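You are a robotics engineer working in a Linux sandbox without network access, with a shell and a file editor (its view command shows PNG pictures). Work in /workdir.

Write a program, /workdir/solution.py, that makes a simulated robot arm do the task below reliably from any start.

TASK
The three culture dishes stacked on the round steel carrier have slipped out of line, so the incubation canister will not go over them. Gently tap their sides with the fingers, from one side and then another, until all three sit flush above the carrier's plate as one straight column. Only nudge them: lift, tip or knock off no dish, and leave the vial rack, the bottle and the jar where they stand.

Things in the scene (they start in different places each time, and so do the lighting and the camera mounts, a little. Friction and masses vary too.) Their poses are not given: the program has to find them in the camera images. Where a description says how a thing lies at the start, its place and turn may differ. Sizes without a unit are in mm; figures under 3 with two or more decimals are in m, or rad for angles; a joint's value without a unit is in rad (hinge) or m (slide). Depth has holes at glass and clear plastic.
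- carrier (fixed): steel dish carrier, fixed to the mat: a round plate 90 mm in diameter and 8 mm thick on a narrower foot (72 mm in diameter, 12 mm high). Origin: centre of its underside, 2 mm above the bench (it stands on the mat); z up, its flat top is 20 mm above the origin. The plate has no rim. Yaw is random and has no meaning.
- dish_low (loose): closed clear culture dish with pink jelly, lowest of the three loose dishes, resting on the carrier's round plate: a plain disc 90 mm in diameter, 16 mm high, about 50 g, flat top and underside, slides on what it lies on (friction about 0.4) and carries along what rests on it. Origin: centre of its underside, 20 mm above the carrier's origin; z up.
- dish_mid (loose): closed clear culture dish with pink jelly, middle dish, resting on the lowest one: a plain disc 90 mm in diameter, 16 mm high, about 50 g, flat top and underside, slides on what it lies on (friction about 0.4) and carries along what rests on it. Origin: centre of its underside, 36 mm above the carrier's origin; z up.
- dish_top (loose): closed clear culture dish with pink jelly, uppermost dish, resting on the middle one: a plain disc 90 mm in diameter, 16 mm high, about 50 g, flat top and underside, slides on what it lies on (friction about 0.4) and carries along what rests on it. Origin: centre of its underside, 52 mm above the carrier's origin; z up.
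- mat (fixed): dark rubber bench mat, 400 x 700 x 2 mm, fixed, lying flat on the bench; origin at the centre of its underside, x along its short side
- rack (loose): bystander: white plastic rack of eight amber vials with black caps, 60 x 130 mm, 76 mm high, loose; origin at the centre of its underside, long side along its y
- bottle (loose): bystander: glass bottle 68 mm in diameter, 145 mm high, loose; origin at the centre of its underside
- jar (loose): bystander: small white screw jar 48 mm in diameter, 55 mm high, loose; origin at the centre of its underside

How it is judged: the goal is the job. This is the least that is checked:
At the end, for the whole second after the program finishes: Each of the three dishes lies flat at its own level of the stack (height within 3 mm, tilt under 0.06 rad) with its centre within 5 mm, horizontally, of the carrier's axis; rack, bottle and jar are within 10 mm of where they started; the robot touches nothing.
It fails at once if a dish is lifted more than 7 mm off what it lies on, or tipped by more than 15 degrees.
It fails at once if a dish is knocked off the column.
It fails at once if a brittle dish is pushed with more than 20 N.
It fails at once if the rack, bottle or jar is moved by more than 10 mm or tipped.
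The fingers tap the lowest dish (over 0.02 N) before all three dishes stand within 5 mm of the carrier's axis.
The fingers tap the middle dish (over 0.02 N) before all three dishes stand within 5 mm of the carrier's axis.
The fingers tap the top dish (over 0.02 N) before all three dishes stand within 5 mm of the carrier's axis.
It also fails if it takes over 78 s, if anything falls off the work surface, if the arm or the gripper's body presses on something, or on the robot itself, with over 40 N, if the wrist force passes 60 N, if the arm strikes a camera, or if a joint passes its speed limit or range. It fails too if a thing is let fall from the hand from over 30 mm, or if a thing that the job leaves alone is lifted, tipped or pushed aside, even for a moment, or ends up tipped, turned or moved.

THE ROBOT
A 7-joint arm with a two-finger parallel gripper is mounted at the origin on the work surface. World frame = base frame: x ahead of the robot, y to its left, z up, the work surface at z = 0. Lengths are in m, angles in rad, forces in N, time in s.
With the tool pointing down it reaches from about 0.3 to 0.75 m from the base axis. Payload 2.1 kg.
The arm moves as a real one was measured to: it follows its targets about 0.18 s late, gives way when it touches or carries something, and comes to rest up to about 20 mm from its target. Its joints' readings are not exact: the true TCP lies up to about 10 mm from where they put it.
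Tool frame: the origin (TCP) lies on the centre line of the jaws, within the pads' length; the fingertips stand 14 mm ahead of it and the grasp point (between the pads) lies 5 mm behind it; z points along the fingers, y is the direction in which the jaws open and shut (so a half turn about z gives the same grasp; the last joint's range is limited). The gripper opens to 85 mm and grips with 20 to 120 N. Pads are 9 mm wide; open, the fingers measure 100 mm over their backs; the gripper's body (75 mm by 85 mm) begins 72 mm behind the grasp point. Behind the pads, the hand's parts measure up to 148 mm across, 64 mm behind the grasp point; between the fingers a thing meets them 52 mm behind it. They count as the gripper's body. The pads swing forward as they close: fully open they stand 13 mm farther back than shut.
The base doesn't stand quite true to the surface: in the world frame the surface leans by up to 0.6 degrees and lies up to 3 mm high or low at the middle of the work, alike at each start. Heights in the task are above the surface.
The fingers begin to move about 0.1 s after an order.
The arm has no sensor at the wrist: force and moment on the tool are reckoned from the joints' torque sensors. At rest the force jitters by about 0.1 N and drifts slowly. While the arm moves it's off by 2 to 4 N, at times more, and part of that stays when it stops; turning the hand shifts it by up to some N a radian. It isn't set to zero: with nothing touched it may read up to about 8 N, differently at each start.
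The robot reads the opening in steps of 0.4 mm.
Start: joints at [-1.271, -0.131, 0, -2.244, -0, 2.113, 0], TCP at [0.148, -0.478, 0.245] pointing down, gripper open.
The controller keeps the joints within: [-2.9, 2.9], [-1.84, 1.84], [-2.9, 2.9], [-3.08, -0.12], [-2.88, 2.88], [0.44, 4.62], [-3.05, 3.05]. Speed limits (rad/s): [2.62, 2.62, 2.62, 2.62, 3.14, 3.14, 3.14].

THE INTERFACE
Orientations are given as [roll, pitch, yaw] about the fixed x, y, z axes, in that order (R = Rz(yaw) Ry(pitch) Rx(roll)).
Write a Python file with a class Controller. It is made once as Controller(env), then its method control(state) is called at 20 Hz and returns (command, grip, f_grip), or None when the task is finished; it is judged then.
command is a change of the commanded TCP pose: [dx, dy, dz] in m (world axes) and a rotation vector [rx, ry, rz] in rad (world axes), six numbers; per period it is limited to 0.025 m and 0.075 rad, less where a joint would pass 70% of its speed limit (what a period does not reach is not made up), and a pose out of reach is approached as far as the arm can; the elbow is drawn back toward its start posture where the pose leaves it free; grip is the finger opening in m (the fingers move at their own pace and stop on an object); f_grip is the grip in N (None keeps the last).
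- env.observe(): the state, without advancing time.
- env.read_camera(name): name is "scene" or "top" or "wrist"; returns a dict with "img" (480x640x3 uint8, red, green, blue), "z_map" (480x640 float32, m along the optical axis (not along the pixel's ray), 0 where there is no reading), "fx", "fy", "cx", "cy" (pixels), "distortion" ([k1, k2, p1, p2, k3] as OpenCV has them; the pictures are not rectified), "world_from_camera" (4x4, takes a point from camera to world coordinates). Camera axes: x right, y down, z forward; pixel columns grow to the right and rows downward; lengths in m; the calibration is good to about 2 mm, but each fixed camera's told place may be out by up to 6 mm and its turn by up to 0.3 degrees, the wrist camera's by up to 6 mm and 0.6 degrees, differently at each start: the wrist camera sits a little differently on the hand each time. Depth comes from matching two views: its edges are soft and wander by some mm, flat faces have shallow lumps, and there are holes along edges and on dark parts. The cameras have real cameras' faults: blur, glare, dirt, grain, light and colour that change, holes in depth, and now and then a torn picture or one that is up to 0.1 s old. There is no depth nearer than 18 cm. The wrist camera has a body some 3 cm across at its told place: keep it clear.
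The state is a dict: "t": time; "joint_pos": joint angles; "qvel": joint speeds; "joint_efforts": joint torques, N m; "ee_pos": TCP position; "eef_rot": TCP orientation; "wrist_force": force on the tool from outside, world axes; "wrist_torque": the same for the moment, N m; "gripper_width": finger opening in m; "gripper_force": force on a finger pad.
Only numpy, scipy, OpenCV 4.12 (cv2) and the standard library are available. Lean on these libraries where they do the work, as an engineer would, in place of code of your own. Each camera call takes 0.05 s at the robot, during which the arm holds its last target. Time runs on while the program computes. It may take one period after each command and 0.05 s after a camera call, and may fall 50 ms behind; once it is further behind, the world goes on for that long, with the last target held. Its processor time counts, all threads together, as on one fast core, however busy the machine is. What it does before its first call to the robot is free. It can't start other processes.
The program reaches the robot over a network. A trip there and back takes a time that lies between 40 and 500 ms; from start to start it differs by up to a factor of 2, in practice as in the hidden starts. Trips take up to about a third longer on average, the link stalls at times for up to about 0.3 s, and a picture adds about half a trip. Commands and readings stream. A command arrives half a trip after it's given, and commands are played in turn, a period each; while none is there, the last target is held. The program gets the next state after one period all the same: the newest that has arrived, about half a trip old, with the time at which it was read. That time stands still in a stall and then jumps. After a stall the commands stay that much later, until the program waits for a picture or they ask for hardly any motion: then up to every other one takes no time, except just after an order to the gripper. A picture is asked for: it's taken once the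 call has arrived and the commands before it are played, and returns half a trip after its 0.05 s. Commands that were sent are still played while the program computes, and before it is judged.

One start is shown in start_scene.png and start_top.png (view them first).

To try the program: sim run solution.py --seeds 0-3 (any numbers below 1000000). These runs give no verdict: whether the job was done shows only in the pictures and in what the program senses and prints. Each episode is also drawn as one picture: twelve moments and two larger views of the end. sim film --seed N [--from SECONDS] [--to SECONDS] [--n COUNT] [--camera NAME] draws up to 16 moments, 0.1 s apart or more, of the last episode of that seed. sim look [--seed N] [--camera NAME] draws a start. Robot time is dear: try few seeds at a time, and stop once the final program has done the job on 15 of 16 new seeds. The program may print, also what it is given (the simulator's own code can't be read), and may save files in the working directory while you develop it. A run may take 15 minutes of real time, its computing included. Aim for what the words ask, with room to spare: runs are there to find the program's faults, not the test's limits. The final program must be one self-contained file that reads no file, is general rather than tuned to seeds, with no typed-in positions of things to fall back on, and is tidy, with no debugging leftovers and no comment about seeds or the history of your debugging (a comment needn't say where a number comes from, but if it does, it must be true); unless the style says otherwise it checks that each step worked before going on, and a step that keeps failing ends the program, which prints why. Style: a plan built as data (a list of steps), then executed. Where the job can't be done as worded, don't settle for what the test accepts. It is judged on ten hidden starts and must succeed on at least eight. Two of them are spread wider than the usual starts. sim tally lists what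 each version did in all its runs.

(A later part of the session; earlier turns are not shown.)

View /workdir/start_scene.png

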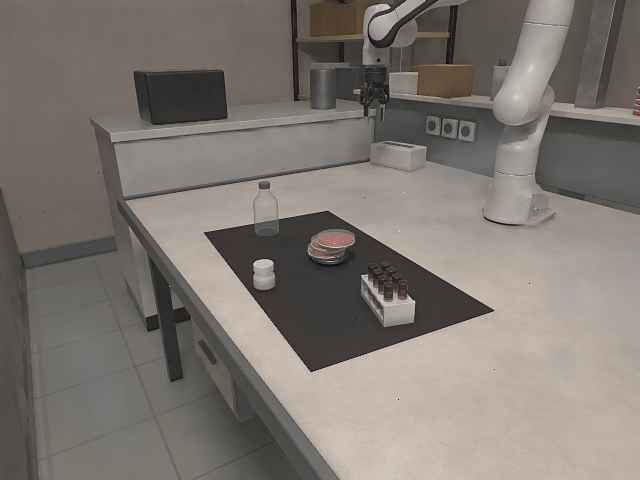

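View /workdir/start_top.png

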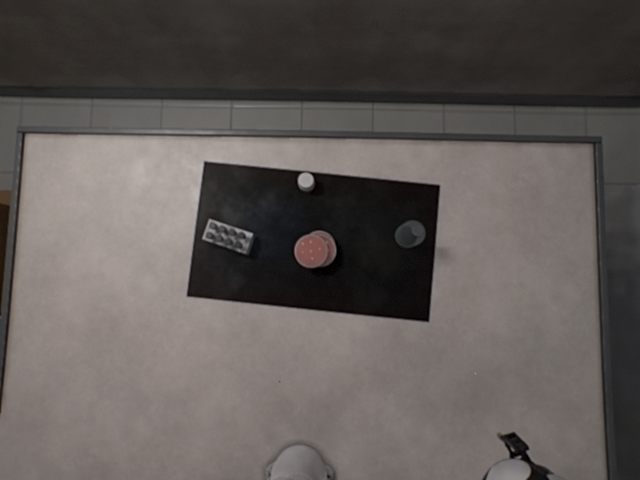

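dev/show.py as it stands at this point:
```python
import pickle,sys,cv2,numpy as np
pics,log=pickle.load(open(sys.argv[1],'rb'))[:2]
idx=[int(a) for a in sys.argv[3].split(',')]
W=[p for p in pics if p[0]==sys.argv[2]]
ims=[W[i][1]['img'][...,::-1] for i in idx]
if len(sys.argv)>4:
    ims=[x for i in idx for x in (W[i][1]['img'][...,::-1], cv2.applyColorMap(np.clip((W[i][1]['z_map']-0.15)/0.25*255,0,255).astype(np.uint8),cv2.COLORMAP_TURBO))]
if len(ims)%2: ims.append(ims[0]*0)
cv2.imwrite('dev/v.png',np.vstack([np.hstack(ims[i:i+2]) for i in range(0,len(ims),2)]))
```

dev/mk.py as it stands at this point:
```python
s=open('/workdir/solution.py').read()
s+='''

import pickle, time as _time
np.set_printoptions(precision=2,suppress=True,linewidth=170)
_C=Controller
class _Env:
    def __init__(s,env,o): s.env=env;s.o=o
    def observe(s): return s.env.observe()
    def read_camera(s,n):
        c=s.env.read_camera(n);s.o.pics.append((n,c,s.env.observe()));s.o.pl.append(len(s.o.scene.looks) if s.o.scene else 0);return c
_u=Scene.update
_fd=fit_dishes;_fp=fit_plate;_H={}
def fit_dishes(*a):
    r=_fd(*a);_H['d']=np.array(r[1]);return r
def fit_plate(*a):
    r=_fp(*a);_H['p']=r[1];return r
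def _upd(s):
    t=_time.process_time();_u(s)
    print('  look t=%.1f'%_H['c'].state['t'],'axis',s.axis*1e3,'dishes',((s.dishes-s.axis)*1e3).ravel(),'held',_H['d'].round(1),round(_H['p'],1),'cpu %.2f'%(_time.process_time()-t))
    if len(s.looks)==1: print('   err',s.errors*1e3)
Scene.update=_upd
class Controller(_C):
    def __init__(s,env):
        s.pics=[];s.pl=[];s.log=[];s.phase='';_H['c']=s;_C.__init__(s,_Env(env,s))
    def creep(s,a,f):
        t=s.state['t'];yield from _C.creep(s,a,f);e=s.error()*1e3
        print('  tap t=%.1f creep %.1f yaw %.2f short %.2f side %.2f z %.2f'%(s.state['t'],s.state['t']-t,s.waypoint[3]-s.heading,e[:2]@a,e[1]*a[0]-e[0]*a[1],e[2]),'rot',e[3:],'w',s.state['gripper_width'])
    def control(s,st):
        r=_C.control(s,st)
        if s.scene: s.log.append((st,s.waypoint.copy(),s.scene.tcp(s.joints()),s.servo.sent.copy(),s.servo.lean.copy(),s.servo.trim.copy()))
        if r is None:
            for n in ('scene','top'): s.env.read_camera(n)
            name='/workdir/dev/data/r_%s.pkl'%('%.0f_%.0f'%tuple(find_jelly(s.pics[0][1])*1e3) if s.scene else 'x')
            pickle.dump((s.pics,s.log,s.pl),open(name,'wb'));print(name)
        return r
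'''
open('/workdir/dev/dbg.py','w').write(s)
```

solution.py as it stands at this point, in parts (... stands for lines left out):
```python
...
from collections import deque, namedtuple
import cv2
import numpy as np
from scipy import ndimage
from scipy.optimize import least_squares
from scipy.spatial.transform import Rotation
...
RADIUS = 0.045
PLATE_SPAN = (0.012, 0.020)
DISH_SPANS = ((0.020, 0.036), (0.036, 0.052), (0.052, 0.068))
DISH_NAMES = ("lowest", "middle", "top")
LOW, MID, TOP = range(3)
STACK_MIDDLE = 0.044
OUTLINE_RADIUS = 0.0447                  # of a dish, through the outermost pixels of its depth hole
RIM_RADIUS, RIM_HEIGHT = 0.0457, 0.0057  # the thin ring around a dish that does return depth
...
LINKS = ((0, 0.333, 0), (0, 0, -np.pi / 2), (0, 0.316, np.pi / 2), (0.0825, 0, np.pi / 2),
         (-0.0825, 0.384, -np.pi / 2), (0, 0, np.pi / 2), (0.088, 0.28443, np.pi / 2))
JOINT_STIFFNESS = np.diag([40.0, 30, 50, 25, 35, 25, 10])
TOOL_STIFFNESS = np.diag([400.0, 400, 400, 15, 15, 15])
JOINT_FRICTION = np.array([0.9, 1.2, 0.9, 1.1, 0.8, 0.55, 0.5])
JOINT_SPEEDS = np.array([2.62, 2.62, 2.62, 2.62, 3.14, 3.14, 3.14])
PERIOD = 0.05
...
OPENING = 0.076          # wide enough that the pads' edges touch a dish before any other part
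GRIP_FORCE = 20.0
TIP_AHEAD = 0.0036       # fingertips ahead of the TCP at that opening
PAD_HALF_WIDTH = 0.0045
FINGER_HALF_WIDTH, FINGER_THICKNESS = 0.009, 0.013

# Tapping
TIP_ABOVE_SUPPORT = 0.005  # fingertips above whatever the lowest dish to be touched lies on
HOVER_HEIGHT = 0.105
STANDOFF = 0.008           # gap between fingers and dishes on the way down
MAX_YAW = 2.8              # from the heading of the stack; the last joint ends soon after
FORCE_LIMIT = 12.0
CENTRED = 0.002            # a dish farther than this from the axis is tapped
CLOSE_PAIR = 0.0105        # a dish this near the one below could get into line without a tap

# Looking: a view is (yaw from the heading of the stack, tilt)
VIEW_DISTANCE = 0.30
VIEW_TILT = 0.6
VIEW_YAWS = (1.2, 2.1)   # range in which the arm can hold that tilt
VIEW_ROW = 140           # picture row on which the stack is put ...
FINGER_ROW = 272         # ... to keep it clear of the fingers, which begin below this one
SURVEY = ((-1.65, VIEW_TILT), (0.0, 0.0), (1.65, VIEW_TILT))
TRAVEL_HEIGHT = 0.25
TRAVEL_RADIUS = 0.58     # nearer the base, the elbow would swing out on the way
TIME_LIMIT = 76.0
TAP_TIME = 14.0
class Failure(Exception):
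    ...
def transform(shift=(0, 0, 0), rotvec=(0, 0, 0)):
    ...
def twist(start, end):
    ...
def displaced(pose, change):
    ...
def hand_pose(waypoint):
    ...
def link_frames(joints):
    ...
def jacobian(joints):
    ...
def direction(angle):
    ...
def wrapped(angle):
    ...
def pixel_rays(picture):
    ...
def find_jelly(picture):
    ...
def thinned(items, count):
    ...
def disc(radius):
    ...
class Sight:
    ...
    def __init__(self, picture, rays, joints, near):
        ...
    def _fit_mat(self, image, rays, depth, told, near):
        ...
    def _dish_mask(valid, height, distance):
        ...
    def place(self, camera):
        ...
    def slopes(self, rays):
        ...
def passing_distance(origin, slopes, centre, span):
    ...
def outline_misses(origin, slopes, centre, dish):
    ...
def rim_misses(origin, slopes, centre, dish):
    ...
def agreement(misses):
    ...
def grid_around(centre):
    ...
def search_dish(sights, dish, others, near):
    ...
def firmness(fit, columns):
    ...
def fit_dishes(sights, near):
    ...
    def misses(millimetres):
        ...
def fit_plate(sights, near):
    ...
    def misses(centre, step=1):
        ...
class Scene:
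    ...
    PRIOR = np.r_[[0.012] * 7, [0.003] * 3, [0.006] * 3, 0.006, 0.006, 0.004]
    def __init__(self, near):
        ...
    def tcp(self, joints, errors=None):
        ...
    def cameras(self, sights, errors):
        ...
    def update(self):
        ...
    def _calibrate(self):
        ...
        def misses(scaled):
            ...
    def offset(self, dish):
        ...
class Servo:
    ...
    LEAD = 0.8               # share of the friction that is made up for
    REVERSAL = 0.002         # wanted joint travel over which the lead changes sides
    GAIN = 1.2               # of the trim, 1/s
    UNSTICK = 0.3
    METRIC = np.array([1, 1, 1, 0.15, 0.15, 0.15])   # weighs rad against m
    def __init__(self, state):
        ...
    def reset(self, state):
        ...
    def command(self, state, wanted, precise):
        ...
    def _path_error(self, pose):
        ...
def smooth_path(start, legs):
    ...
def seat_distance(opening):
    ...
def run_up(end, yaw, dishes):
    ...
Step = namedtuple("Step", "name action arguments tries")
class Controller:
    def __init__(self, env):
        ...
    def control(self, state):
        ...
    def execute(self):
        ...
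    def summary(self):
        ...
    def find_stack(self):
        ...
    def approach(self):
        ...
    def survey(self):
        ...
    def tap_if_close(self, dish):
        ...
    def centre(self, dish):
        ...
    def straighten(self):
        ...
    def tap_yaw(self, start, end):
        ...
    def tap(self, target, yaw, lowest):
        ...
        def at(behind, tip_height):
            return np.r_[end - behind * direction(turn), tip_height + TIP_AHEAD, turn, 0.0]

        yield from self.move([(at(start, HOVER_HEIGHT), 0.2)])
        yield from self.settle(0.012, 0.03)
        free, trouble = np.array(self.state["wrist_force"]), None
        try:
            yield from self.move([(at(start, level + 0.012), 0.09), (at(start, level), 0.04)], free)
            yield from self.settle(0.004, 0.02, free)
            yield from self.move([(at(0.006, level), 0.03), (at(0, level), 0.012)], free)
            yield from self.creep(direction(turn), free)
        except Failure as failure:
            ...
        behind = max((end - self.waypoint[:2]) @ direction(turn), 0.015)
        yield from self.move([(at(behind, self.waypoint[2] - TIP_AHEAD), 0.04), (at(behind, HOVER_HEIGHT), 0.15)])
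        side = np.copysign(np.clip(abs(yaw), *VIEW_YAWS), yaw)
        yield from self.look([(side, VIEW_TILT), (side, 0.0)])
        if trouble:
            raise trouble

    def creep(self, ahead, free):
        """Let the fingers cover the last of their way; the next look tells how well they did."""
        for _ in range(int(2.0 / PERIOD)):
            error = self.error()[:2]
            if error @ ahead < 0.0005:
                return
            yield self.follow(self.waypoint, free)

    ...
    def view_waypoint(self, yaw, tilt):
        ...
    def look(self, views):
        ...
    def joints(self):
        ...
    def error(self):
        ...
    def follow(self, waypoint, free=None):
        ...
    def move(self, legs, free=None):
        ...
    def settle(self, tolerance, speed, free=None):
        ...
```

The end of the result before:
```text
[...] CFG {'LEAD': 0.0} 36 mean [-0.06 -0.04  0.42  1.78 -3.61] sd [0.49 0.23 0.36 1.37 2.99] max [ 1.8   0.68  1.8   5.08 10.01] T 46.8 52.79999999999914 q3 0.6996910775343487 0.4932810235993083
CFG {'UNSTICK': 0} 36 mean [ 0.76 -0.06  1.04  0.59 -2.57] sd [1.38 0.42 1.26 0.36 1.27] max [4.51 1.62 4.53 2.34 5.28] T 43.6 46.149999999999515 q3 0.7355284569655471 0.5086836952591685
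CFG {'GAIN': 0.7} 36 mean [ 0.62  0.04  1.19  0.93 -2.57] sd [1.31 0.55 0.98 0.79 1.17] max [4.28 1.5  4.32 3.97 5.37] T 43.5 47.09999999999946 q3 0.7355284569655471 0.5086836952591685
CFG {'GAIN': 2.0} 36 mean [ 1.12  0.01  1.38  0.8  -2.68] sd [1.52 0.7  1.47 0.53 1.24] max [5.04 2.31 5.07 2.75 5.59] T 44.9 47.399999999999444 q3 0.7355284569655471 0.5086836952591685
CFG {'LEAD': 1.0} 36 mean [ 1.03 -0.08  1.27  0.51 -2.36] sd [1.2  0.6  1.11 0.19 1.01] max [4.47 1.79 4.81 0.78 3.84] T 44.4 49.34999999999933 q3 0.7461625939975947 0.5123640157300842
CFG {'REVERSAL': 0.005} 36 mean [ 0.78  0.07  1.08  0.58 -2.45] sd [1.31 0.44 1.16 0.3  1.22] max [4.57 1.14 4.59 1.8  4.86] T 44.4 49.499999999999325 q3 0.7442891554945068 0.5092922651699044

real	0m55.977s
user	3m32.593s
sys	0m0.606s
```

```bash
cd /workdir; python3 - <<'E'
s=open('solution.py').read()
s=s.replace('''            yield from self.move([(at(0.006, level), 0.03), (at(0, level), 0.012)], free)
            yield from self.creep(direction(turn), free)
''','''            yield from self.move([(at(CREEP_FROM, level), 0.03)], free)
            yield from self.creep(end, direction(turn), free)
''')
a=s.index('    def creep(');b=s.index('    # Looking\n',a)
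s=s[:a]+'''    def creep(self, end, ahead, free):
        """Cover the last of the way ever more slowly, going by where the fingers are seen to be."""
        for _ in range(int(3.5 / PERIOD)):
            left = (end - self.scene.tcp(self.joints())[:2, 3]) @ ahead
            if left < CREEP_END:
                return
            waypoint = self.waypoint.copy()
            waypoint[:2] += ahead * PERIOD * min(CREEP_GAIN * left, CREEP_SPEED)
            yield self.follow(waypoint, free)

'''+s[b:]
s=s.replace("FORCE_LIMIT = 12.0","CREEP_FROM, CREEP_END = 0.007, 0.0008\nCREEP_GAIN, CREEP_SPEED = 0.8, 0.005\nFORCE_LIMIT = 12.0")
open('solution.py','w').write(s)
E
export OMP_NUM_THREADS=1 OPENBLAS_NUM_THREADS=1; time python3 dev/mock.py "[{},dict(LEAD=0.),dict(LEAD=.5),dict(LEAD=.5,UNSTICK=0),dict(UNSTICK=0),dict(LEAD=.5,UNSTICK=0,CREEP_GAIN=1.2),dict(LEAD=.5,UNSTICK=0,CREEP_END=.0012),dict(LEAD=.5,UNSTICK=0,GAIN=1.6),dict(LEAD=.5,UNSTICK=0,GAIN=.9),dict(LEAD=.5,UNSTICK=0,CREEP_GAIN=.6)]" | grep -v Done
```

```text
CFG {} 36 mean [-0.42 -0.01  0.53  0.48 -2.43] sd [0.27 0.27 0.2  0.25 1.16] max [0.75 1.02 1.02 0.91 5.36] T 47.3 49.44999999999933 q3 0.7355284569655471 0.5086836952591685
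CFG {'LEAD': 0.0} 36 mean [-0.21 -0.08  0.45  1.52 -3.61] sd [0.35 0.41 0.38 1.21 2.78] max [1.3  2.06 2.07 4.49 9.41] T 47.8 51.29999999999922 q3 0.7365100619783136 0.4932810235993083
CFG {'LEAD': 0.5} 36 mean [-0.25 -0.    0.4   0.75 -3.12] sd [0.28 0.21 0.17 0.73 1.5 ] max [0.61 0.62 0.87 3.54 7.29] T 46.7 49.44999999999933 q3 0.7265409631564417 0.5029997215018075
CFG {'LEAD': 0.5, 'UNSTICK': 0} 36 mean [-0.23 -0.    0.43  0.84 -3.19] sd [0.33 0.25 0.2  0.76 1.66] max [0.67 0.61 0.86 3.61 7.29] T 48.0 51.7499999999992 q3 0.7265409631564417 0.5029997215018075
CFG {'UNSTICK': 0} 36 mean [-0.46 -0.    0.52  0.52 -2.3 ] sd [0.24 0.21 0.19 0.29 1.16] max [0.81 0.66 0.85 1.15 5.25] T 47.4 49.8999999999993 q3 0.7355284569655471 0.5086836952591685
CFG {'LEAD': 0.5, 'UNSTICK': 0, 'CREEP_GAIN': 1.2} 36 mean [-0.03  0.09  0.41  0.63 -3.51] sd [0.42 0.26 0.3  0.56 1.66] max [1.44 1.05 1.78 2.14 7.31] T 46.4 49.74999999999931 q3 0.7265409631564417 0.5029997215018075
CFG {'LEAD': 0.5, 'UNSTICK': 0, 'CREEP_END': 0.0012} 36 mean [-0.48  0.02  0.61  0.62 -3.45] sd [0.36 0.24 0.21 0.51 1.58] max [0.91 0.64 0.91 2.57 7.31] T 48.0 51.449999999999214 q3 0.7265409631564417 0.5029997215018075
CFG {'LEAD': 0.5, 'UNSTICK': 0, 'GAIN': 1.6} 36 mean [-0.2   0.02  0.39  0.66 -3.34] sd [0.28 0.28 0.21 0.56 1.5 ] max [0.7  1.01 1.09 2.27 7.6 ] T 48.6 52.54999999999915 q3 0.7265409631564417 0.5029997215018075
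CFG {'LEAD': 0.5, 'UNSTICK': 0, 'GAIN': 0.9} 36 mean [-0.33 -0.05  0.43  0.87 -2.91] sd [0.26 0.17 0.16 0.64 1.36] max [0.71 0.4  0.71 3.06 6.52] T 47.0 51.34999999999922 q3 0.7265409631564417 0.5029997215018075
CFG {'LEAD': 0.5, 'UNSTICK': 0, 'CREEP_GAIN': 0.6} 36 mean [-0.38 -0.08  0.48  0.72 -2.55] sd [0.28 0.21 0.19 0.63 1.28] max [1.   0.54 1.   2.88 5.66] T 48.3 53.09999999999912 q3 0.7265409631564417 0.5029997215018075

real	1m16.074s
user	4m51.983s
sys	0m0.626s
```

```bash
cd /workdir; sed -i 's/LEAD = 0.8 /LEAD = 0.7 /; s/GAIN = 1.2 /GAIN = 1.1 /; /UNSTICK/d; s/CREEP_GAIN, CREEP_SPEED = 0.8/CREEP_GAIN, CREEP_SPEED = 1.0/' solution.py
sed -i 's/def creep(s,a,f)/def creep(s,end,a,f)/; s/_C.creep(s,a,f);e=s.error()\*1e3/_C.creep(s,end,a,f);e=s.error()*1e3;e[:2]=(end-s.scene.tcp(s.joints())[:2,3])*1e3/; s/s.servo.lean.copy()/getattr(s.servo,"lean",np.zeros(6))/' dev/mk.py
python3 dev/mk.py; time sim run dev/dbg.py --seeds 1
```

```text
seed 1: ran (77.83 s, 1.23 s of it while the program computed)
  peaks (forces smoothed over 0.04 s; joint_speed as a share of its limit): {'wrist_N': 2.48, 'joint_speed': 0.61}
  printed:
      look t=9.5 axis [448.61  90.44] dishes [  9.55 -11.46   0.15  16.16 -11.63  10.45] held [41.3 55.8 76.8] 14.9 cpu 0.24
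       err [ -0.    -0.41  -4.3    0.13  15.76  -9.71 -11.17   3.19  -1.73   1.1    3.     3.71  -2.84  -3.54  -0.25  -8.86]
      tap t=17.7 creep 1.9 yaw 2.01 short 0.63 side -0.89 z -0.68 rot [ 4.26 -5.85 -2.37] w 0.076125
      look t=22.3 axis [445.95  93.3 ] dishes [ -1.61  -1.56  -6.98  27.55 -19.31  23.53] held [51.7 27.6 53. ] 34.1 cpu 0.09
      tap t=31.6 creep 1.8 yaw -1.58 short 0.77 side -0.39 z 0.05 rot [-0.88  3.49 -0.04] w 0.076125
      look t=36.3 axis [445.58  93.49] dishes [ -0.72  -4.15   0.73  -0.36  -3.65 -11.62] held [11.5 31.8 65.5] 102.0 cpu 0.09
      tap t=43.2 creep 1.0 yaw 1.01 short 0.75 side 0.30 z 0.25 rot [-4.26 -0.27  3.56] w 0.076125
      look t=48.3 axis [445.73  93.6 ] dishes [-0.19 -0.01  1.73  3.57 -0.04  0.03] held [17.6  4.9 88.1] 158.5 cpu 0.08
      tap t=56.5 creep 2.0 yaw -2.28 short 0.73 side -0.08 z 0.02 rot [-0.25 -0.19 -0.71] w 0.076125
      look t=61.2 axis [445.35  93.11] dishes [-0.25 -0.79  0.36 -0.29 -0.85 -3.87] held [20.9 29.4 57.9] 205.5 cpu 0.09
      tap t=70.7 creep 3.4 yaw 1.09 short 0.80 side 0.07 z 0.51 rot [-1.41 -0.72  1.03] w 0.076125
      look t=75.4 axis [445.43  93.2 ] dishes [-0.38 -0.87  0.43 -0.17 -0.36 -0.85] held [16.4  7.  92.4] 215.0 cpu 0.08
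    Done after 75.4 s: from the axis: lowest 1.0 mm, middle 0.5 mm, top 0.9 mm
    /workdir/dev/data/r_428_114.pkl
seed 1 drawn, picture: /workdir/pics/film_7_1.png
1 run

real	0m56.663s
user	0m0.024s
sys	0m0.008s
```

View /workdir/pics/film_7_1.png

```bash
cd /workdir; python3 dev/show.py dev/data/r_428_114.pkl wrist 1,3,4,6,8,12 d; cat > dev/tp.py <<'E'
import sys,pickle;sys.path.insert(0,'.')
from solution import *
np.set_printoptions(precision=1,suppress=True,linewidth=220)
pics,log,pl=pickle.load(open(sys.argv[1],'rb'));a,b,k=float(sys.argv[2]),float(sys.argv[3]),int(sys.argv[4])
L=[l for l in log if a<=l[0]['t']<=b];low=[l for l in L if l[1][2]<.035];u=direction(low[0][1][3]);end=max(low,key=lambda l:l[2][:2,3]@u)[2][:2,3];v=np.array([-u[1],u[0]])
for st,w,tcp,sent,lean,trim in L[::k]:
    f=lambda p:np.r_[(p[:2]-end)@u,(p[:2]-end)@v,p[2]]*1e3
    print('%.2f'%st['t'],f(w),f(tcp[:3,3]),'rot',twist(tcp,hand_pose(w))[3:]*1e3,'F',st['wrist_force'],'trim',trim[:3]*1e3)
E
python3 dev/tp.py dev/data/r_428_114.pkl 22 37 4
```

View /workdir/dev/v.png

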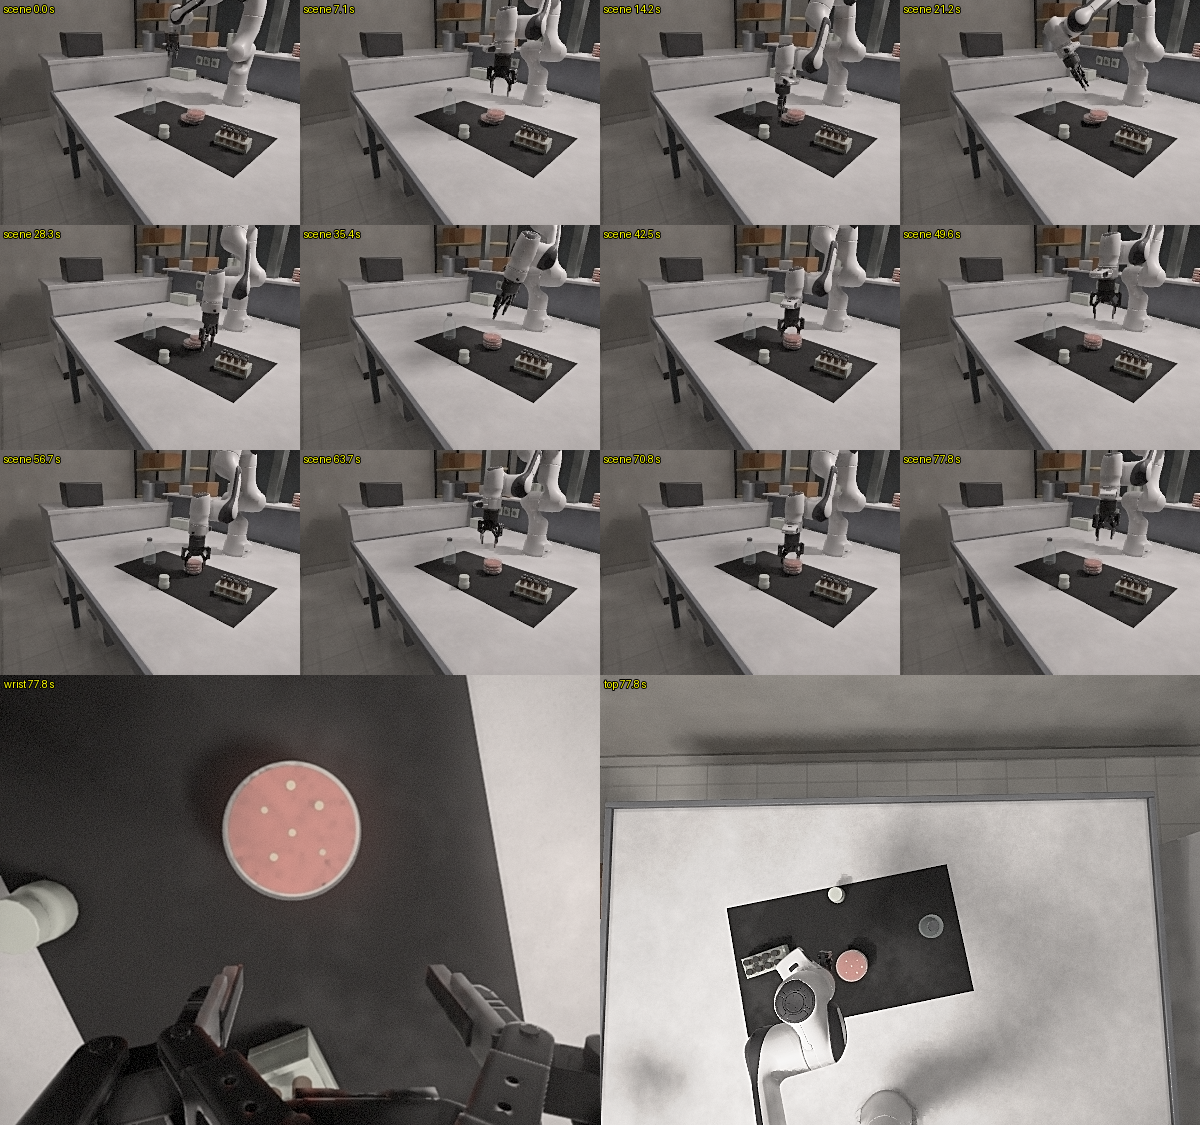

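```text
22.02 [ -3.7 -30.9 188.1] [-13.8 -33.7 185.6] rot [ -2.7 -17.   -9.2] F [-6.   2.9 -1.1] trim [ 0.  -0.2  0.4]
22.21 [ -3.7 -30.9 188.1] [ -7.8 -33.7 185.3] rot [ -8.  -12.3   6.1] F [-5.3  2.5 -0.9] trim [ 0.  -0.2  0.4]
22.81 [ -4.4 -30.5 187. ] [-11.3 -36.2 184.5] rot [-14.  -12.8 -51.8] F [-5.2  2.7 -0.4] trim [ 0.  -0.2  0.3]
23.00 [ -7.2 -28.8 182.7] [-10.4 -35.9 184.4] rot [ -16.1  -11.7 -238.8] F [-5.8  2.6 -0. ] trim [ 0.  -0.2  0.3]
23.18 [-10.7 -26.7 177.2] [ -9.6 -35.5 182.2] rot [ -17.7  -13.8 -412.6] F [-5.4  3.5  0. ] trim [ 0.  -0.1  0.3]
23.41 [-14.2 -24.6 171.7] [-11.1 -32.8 178.1] rot [ -18.   -10.3 -454. ] F [-4.1  2.9 -0.2] trim [ 0.  -0.1  0.2]
23.61 [-17.7 -22.5 166.2] [-15.7 -30.4 172.8] rot [ -14.3   -8.6 -465.2] F [-3.5  4.3 -0.4] trim [ 0.  -0.1  0.2]
23.81 [-21.3 -20.4 160.7] [-18.8 -28.1 167.2] rot [ -10.9   -7.3 -468.1] F [-2.5  3.5 -0.5] trim [ 0.  -0.1  0.2]
24.01 [-24.8 -18.3 155.2] [-21.6 -25.8 161.8] rot [  -8.6   -5.6 -469.1] F [-2.1  4.8 -0.6] trim [ 0.  -0.1  0.2]
24.20 [-28.3 -16.2 149.7] [-24.8 -23.7 156.7] rot [  -7.3   -4.  -480. ] F [-1.5  4.3 -0.1] trim [ 0.  -0.1  0.1]
24.41 [-31.8 -14.1 144.3] [-28.6 -21.7 151. ] rot [  -7.    -2.6 -469.7] F [-0.8  4.6 -1.1] trim [ 0.  -0.1  0.1]
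24.61 [-35.4 -12.  138.8] [-32.3 -20.  145.5] rot [  -7.6   -1.7 -469.2] F [ 1.1  3.6 -0.5] trim [ 0.  -0.1  0.1]
24.81 [-38.9  -9.9 133.3] [-36.2 -18.5 139.9] rot [  -9.1   -1.2 -468.3] F [ 1.3  2.8 -0.1] trim [ 0.  -0.1  0.1]
24.98 [-42.4  -7.8 127.8] [-39.4 -17.5 135.1] rot [ -10.7   -1.3 -508.5] F [ 1.8  1.8 -1.2] trim [ 0.  -0.   0.1]
25.21 [-45.9  -5.7 122.3] [-42.4 -16.3 128.4] rot [  -9.3   -2.3 -466.5] F [2.  1.6 0.7] trim [ 0.  -0.   0.1]
25.41 [-49.5  -3.6 116.8] [-44.4 -14.7 122.9] rot [  -7.3   -3.6 -466. ] F [ 1.5 -0.1 -0.4] trim [ 0.  -0.   0.1]
25.60 [-52.9  -1.5 111.5] [-46.2 -12.  118.3] rot [  -5.8   -6.2 -467.6] F [ 1.8 -0.5 -0.5] trim [ 0.  -0.   0.1]
25.81 [-54.6  -0.5 108.8] [-49.7  -8.4 113.1] rot [  -1.1   -9.8 -337.1] F [ 1.2 -1.  -0.4] trim [ 0.  -0.   0.1]
26.00 [-54.7  -0.4 108.6] [-53.9  -6.3 107.7] rot [   5.5  -11.  -138.8] F [ 1.4 -2.4 -0.4] trim [ 0. -0.  0.]
26.20 [-54.7  -0.4 108.6] [-56.7  -5.5 104.2] rot [  6.5 -12.8 -27.7] F [ 0.  -2.2 -1.3] trim [ 0. -0.  0.]
26.40 [-54.7  -0.4 102.5] [-55.7  -5.  103.9] rot [  5.5 -12.7  -7.9] F [ 0.4 -2.4 -1.4] trim [ 0.9 -0.1  0.5]
26.61 [-54.7  -0.4  87.3] [-55.2  -4.3 104. ] rot [  4.3 -11.   -2.9] F [ 0.2 -2.6 -1.4] trim [1.8 0.1 0.5]
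26.80 [-54.7  -0.4  70.3] [-55.8  -1.7 100.5] rot [ 2.9 -1.7  0.5] F [ 0.1 -3.  -0.1] trim [ 2.3 -0.   0.5]
26.98 [-54.7  -0.4  53.3] [-55.2  -0.8  87.7] rot [2.9 3.5 2.3] F [-0.2 -2.4 -1.2] trim [ 2.4 -0.1  0.5]
27.21 [-54.7  -0.4  40. ] [-54.7  -0.8  72. ] rot [ 2.1 -0.1  3.1] F [ 0.5 -3.2 -1.1] trim [ 2.7 -0.3  0.5]
27.41 [-54.7  -0.4  32.3] [-54.4   0.   58.9] rot [1.  2.6 2.2] F [ 0.1 -1.8 -1. ] trim [ 2.8 -0.4  0.5]
27.61 [-54.7  -0.4  28.8] [-53.7  -0.3  42.9] rot [-1.3  0.8  0.3] F [ 0.1 -2.2 -0.7] trim [ 2.8 -0.4  0.5]
27.81 [-54.7  -0.4  28.6] [-52.8  -0.8  31.1] rot [-2.4 -1.7  0.5] F [ 0.2 -1.8 -0. ] trim [ 2.9 -0.1  0.5]
28.00 [-54.1  -0.4  28.6] [-52.9  -1.2  26. ] rot [-2.5 -2.6  0.5] F [ 0.4 -1.8 -0.4] trim [2.9 0.3 0.8]
28.20 [-50.3  -0.4  28.6] [-53.2  -1.2  25. ] rot [-1.7 -2.1 -1. ] F [ 0.8 -1.7 -0.5] trim [3.1 0.3 1.6]
28.41 [-44.3  -0.4  28.6] [-53.1  -1.   25. ] rot [-0.8 -1.2 -1.4] F [ 0.9 -1.9 -0.6] trim [3.2 0.4 2.4]
28.60 [-38.3  -0.4  28.6] [-49.9  -0.5  25. ] rot [ 0.  -0.3  4.9] F [ 0.8 -2.  -0.9] trim [3.3 0.4 3.1]
28.79 [-32.4  -0.4  28.6] [-44.7   0.3  25. ] rot [ 1.5  0.7 14.1] F [ 0.7 -1.9 -1.2] trim [3.2 0.4 3.9]
29.01 [-26.4  -0.4  28.6] [-38.4   1.4  25.7] rot [ 3.1  2.9 15.4] F [ 0.7 -1.  -1.5] trim [2.9 0.3 4.7]
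29.21 [-20.4  -0.4  28.6] [-32.6   2.6  26.7] rot [ 4.1  5.5 12.4] F [ 0.9 -0.8 -1.9] trim [2.3 0.2 5.2]
29.40 [-14.5  -0.4  28.6] [-27.5   2.7  27.3] rot [3.6 6.  8.8] F [ 0.  -0.8 -1.8] trim [ 1.7 -0.   5.6]
29.61 [-9.1 -0.4 28.6] [-21.9   2.3  27.9] rot [2.7 6.  4.8] F [ 0.6 -1.  -1. ] trim [ 1.1 -0.2  5.8]
29.81 [-7.  -0.4 28.6] [-16.7   1.8  28.2] rot [1.8 5.6 1.3] F [ 0.1 -1.5 -1.6] trim [ 0.6 -0.3  5.9]
30.00 [-6.  -0.4 28.6] [-11.4   1.3  28.2] rot [ 1.1  4.7 -0.8] F [ 0.3 -1.4 -1.7] trim [ 0.2 -0.4  6. ]
30.21 [-5.  -0.4 28.6] [-7.2  0.8 28.4] rot [ 0.6  4.3 -1.6] F [-0.  -1.4 -1.6] trim [-0.1 -0.5  6.1]
30.41 [-4.  -0.4 28.6] [-6.2  0.5 28.5] rot [ 0.2  4.2 -2.2] F [ 0.1 -0.9 -1.4] trim [-0.3 -0.5  6.1]
30.60 [-3.  -0.4 28.6] [-5.4  0.2 28.5] rot [-0.1  4.  -2.1] F [ 0.3 -0.6 -1.6] trim [-0.5 -0.5  6.1]
30.80 [-2.1 -0.4 28.6] [-4.2  0.1 28.6] rot [-0.5  3.7 -1.6] F [ 0.3 -0.7 -1.5] trim [-0.6 -0.6  6.1]
31.00 [-1.3 -0.4 28.6] [-3.2 -0.  28.5] rot [-0.6  3.6 -1.2] F [ 0.4 -0.8 -1.5] trim [-0.6 -0.6  6.2]
31.21 [-0.8 -0.4 28.6] [-2.2 -0.  28.5] rot [-0.8  3.5 -0.6] F [ 0.1 -0.6 -1.5] trim [-0.7 -0.6  6.2]
31.41 [-0.5 -0.4 28.6] [-1.5 -0.  28.6] rot [-0.9  3.5 -0.3] F [ 0.2 -1.1 -1.4] trim [-0.8 -0.6  6.2]
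31.61 [-0.6 -0.4 28.6] [-0.8 -0.  28.6] rot [-0.9  3.5 -0. ] F [-0.2 -1.2 -1.2] trim [-0.8 -0.6  6. ]
31.80 [-4.2 -0.4 28.6] [-0.3  0.  28.6] rot [-0.8  3.5  0.2] F [-0.4 -1.  -1.6] trim [-0.7 -0.5  5.3]
32.00 [-11.1  -0.4  29.6] [-0.   0.  28.6] rot [-0.8  3.5  0.3] F [-0.3 -1.  -1.4] trim [-0.6 -0.5  4.7]
32.21 [-14.7  -0.4  44.2] [-2.7 -0.1 28.5] rot [-0.8  3.5 -5.7] F [-0.5 -2.2 -1.2] trim [-0.6 -0.4  4.2]
32.39 [-15.   -0.4  72.2] [-9.8 -0.5 28.6] rot [ -0.5   2.7 -16. ] F [-0.  -2.  -1.2] trim [-0.5 -0.4  3.7]
32.61 [-15.   -0.4  98.2] [-15.   -2.2  36.9] rot [  1.5  -2.6 -16.6] F [-0.7 -2.1 -1.6] trim [-0.5 -0.3  3.3]
32.81 [-15.   -0.4 108.6] [-14.8  -3.2  61.5] rot [  3.   -4.1 -16.3] F [ 0.1 -1.6 -1.8] trim [-0.4 -0.3  2.9]
33.01 [-18.1   1.3 119.7] [-14.7  -3.3  91.8] rot [-80.5 -21.2 -15.5] F [-0.5 -2.5 -0.1] trim [-0.4 -0.3  2.6]
33.21 [-25.8   5.4 147.6] [-14.9  -3.3 108.4] rot [-287.8  -71.3  -15.1] F [-0.6 -3.2 -0.4] trim [-0.3 -0.2  2.3]
33.41 [-33.6   9.6 175.4] [-15.8  -2.1 115.6] rot [-422.1 -118.9  -11.5] F [ 0.  -3.9 -1.9] trim [-0.3 -0.2  2. ]
33.60 [-36.7  11.2 186.6] [-23.5  -2.  135.4] rot [-327.5 -111.7  -10.5] F [-0.7 -1.7 -1.2] trim [-0.2 -0.2  1.8]
33.79 [-36.7  11.2 186.6] [-34.6  -3.2 169.7] rot [-122.4  -55.   -13.7] F [-0.4  0.2  0.8] trim [-0.2 -0.2  1.6]
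34.01 [-36.7  11.2 186.6] [-44.1   0.  188.8] rot [-11.3 -11.3 -17.1] F [-0.4 -0.1  0.4] trim [-0.2 -0.1  1.4]
34.21 [-36.7  11.2 186.6] [-40.7   3.6 186.1] rot [ -0.3  -9.9 -15.4] F [-0.2 -0.1  0.6] trim [-0.2 -0.1  1.2]
34.41 [-35.4  11.2 186.6] [-36.8   4.6 185.4] rot [ 9.3 -8.5 -8.2] F [-0.7 -0.4  1. ] trim [-0.2 -0.1  1.1]
34.91 [-17.7  11.2 186.9] [-37.7   4.6 185.5] rot [125.5  21.9 -10.9] F [-0.6 -0.5  1.2] trim [-0.1 -0.1  1. ]
35.11 [ 16.6  11.2 187.5] [-33.2   9.7 184. ] rot [324.8  78.9  -2.8] F [-1.3  1.   1.2] trim [-0.1 -0.1  0.9]
35.31 [ 44.4  11.2 188. ] [-18.4  15.2 178.7] rot [373.1  73.6  -2.4] F [-0.7  1.6  0.2] trim [-0.1 -0.1  0.8]
35.49 [ 52.   11.2 188.1] [ 17.7  17.6 181.9] rot [218.9  26.9  -0.6] F [ 0.6 -1.4  0.2] trim [-0.1 -0.1  0.7]
35.71 [ 52.   11.2 188.1] [ 56.2  14.1 187.9] rot [40.7 -3.2  5.5] F [ 0.5 -3.9  0.3] trim [-0.1 -0.1  0.6]
35.90 [ 52.   11.2 188.1] [ 62.9  11.2 186.8] rot [11.5 -8.2  8.2] F [-0.1 -2.3  0. ] trim [-0.1 -0.1  0.5]
36.10 [ 52.   11.2 188.1] [ 56.1  10.4 185.4] rot [ 14.2 -10.9  -6.4] F [-0.3 -1.9 -0.2] trim [-0.1 -0.   0.5]
36.68 [ 52.3  10.8 187.3] [ 55.5  10.2 185.4] rot [17.2 -9.9 17.8] F [-0.4 -2.2 -0.4] trim [-0.1 -0.   0.4]
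36.88 [ 53.9   8.2 182.5] [ 55.4  10.2 185.4] rot [ 18.1  -8.5 176.1] F [-0.2 -2.2 -0.3] trim [-0.1 -0.   0.4]
```

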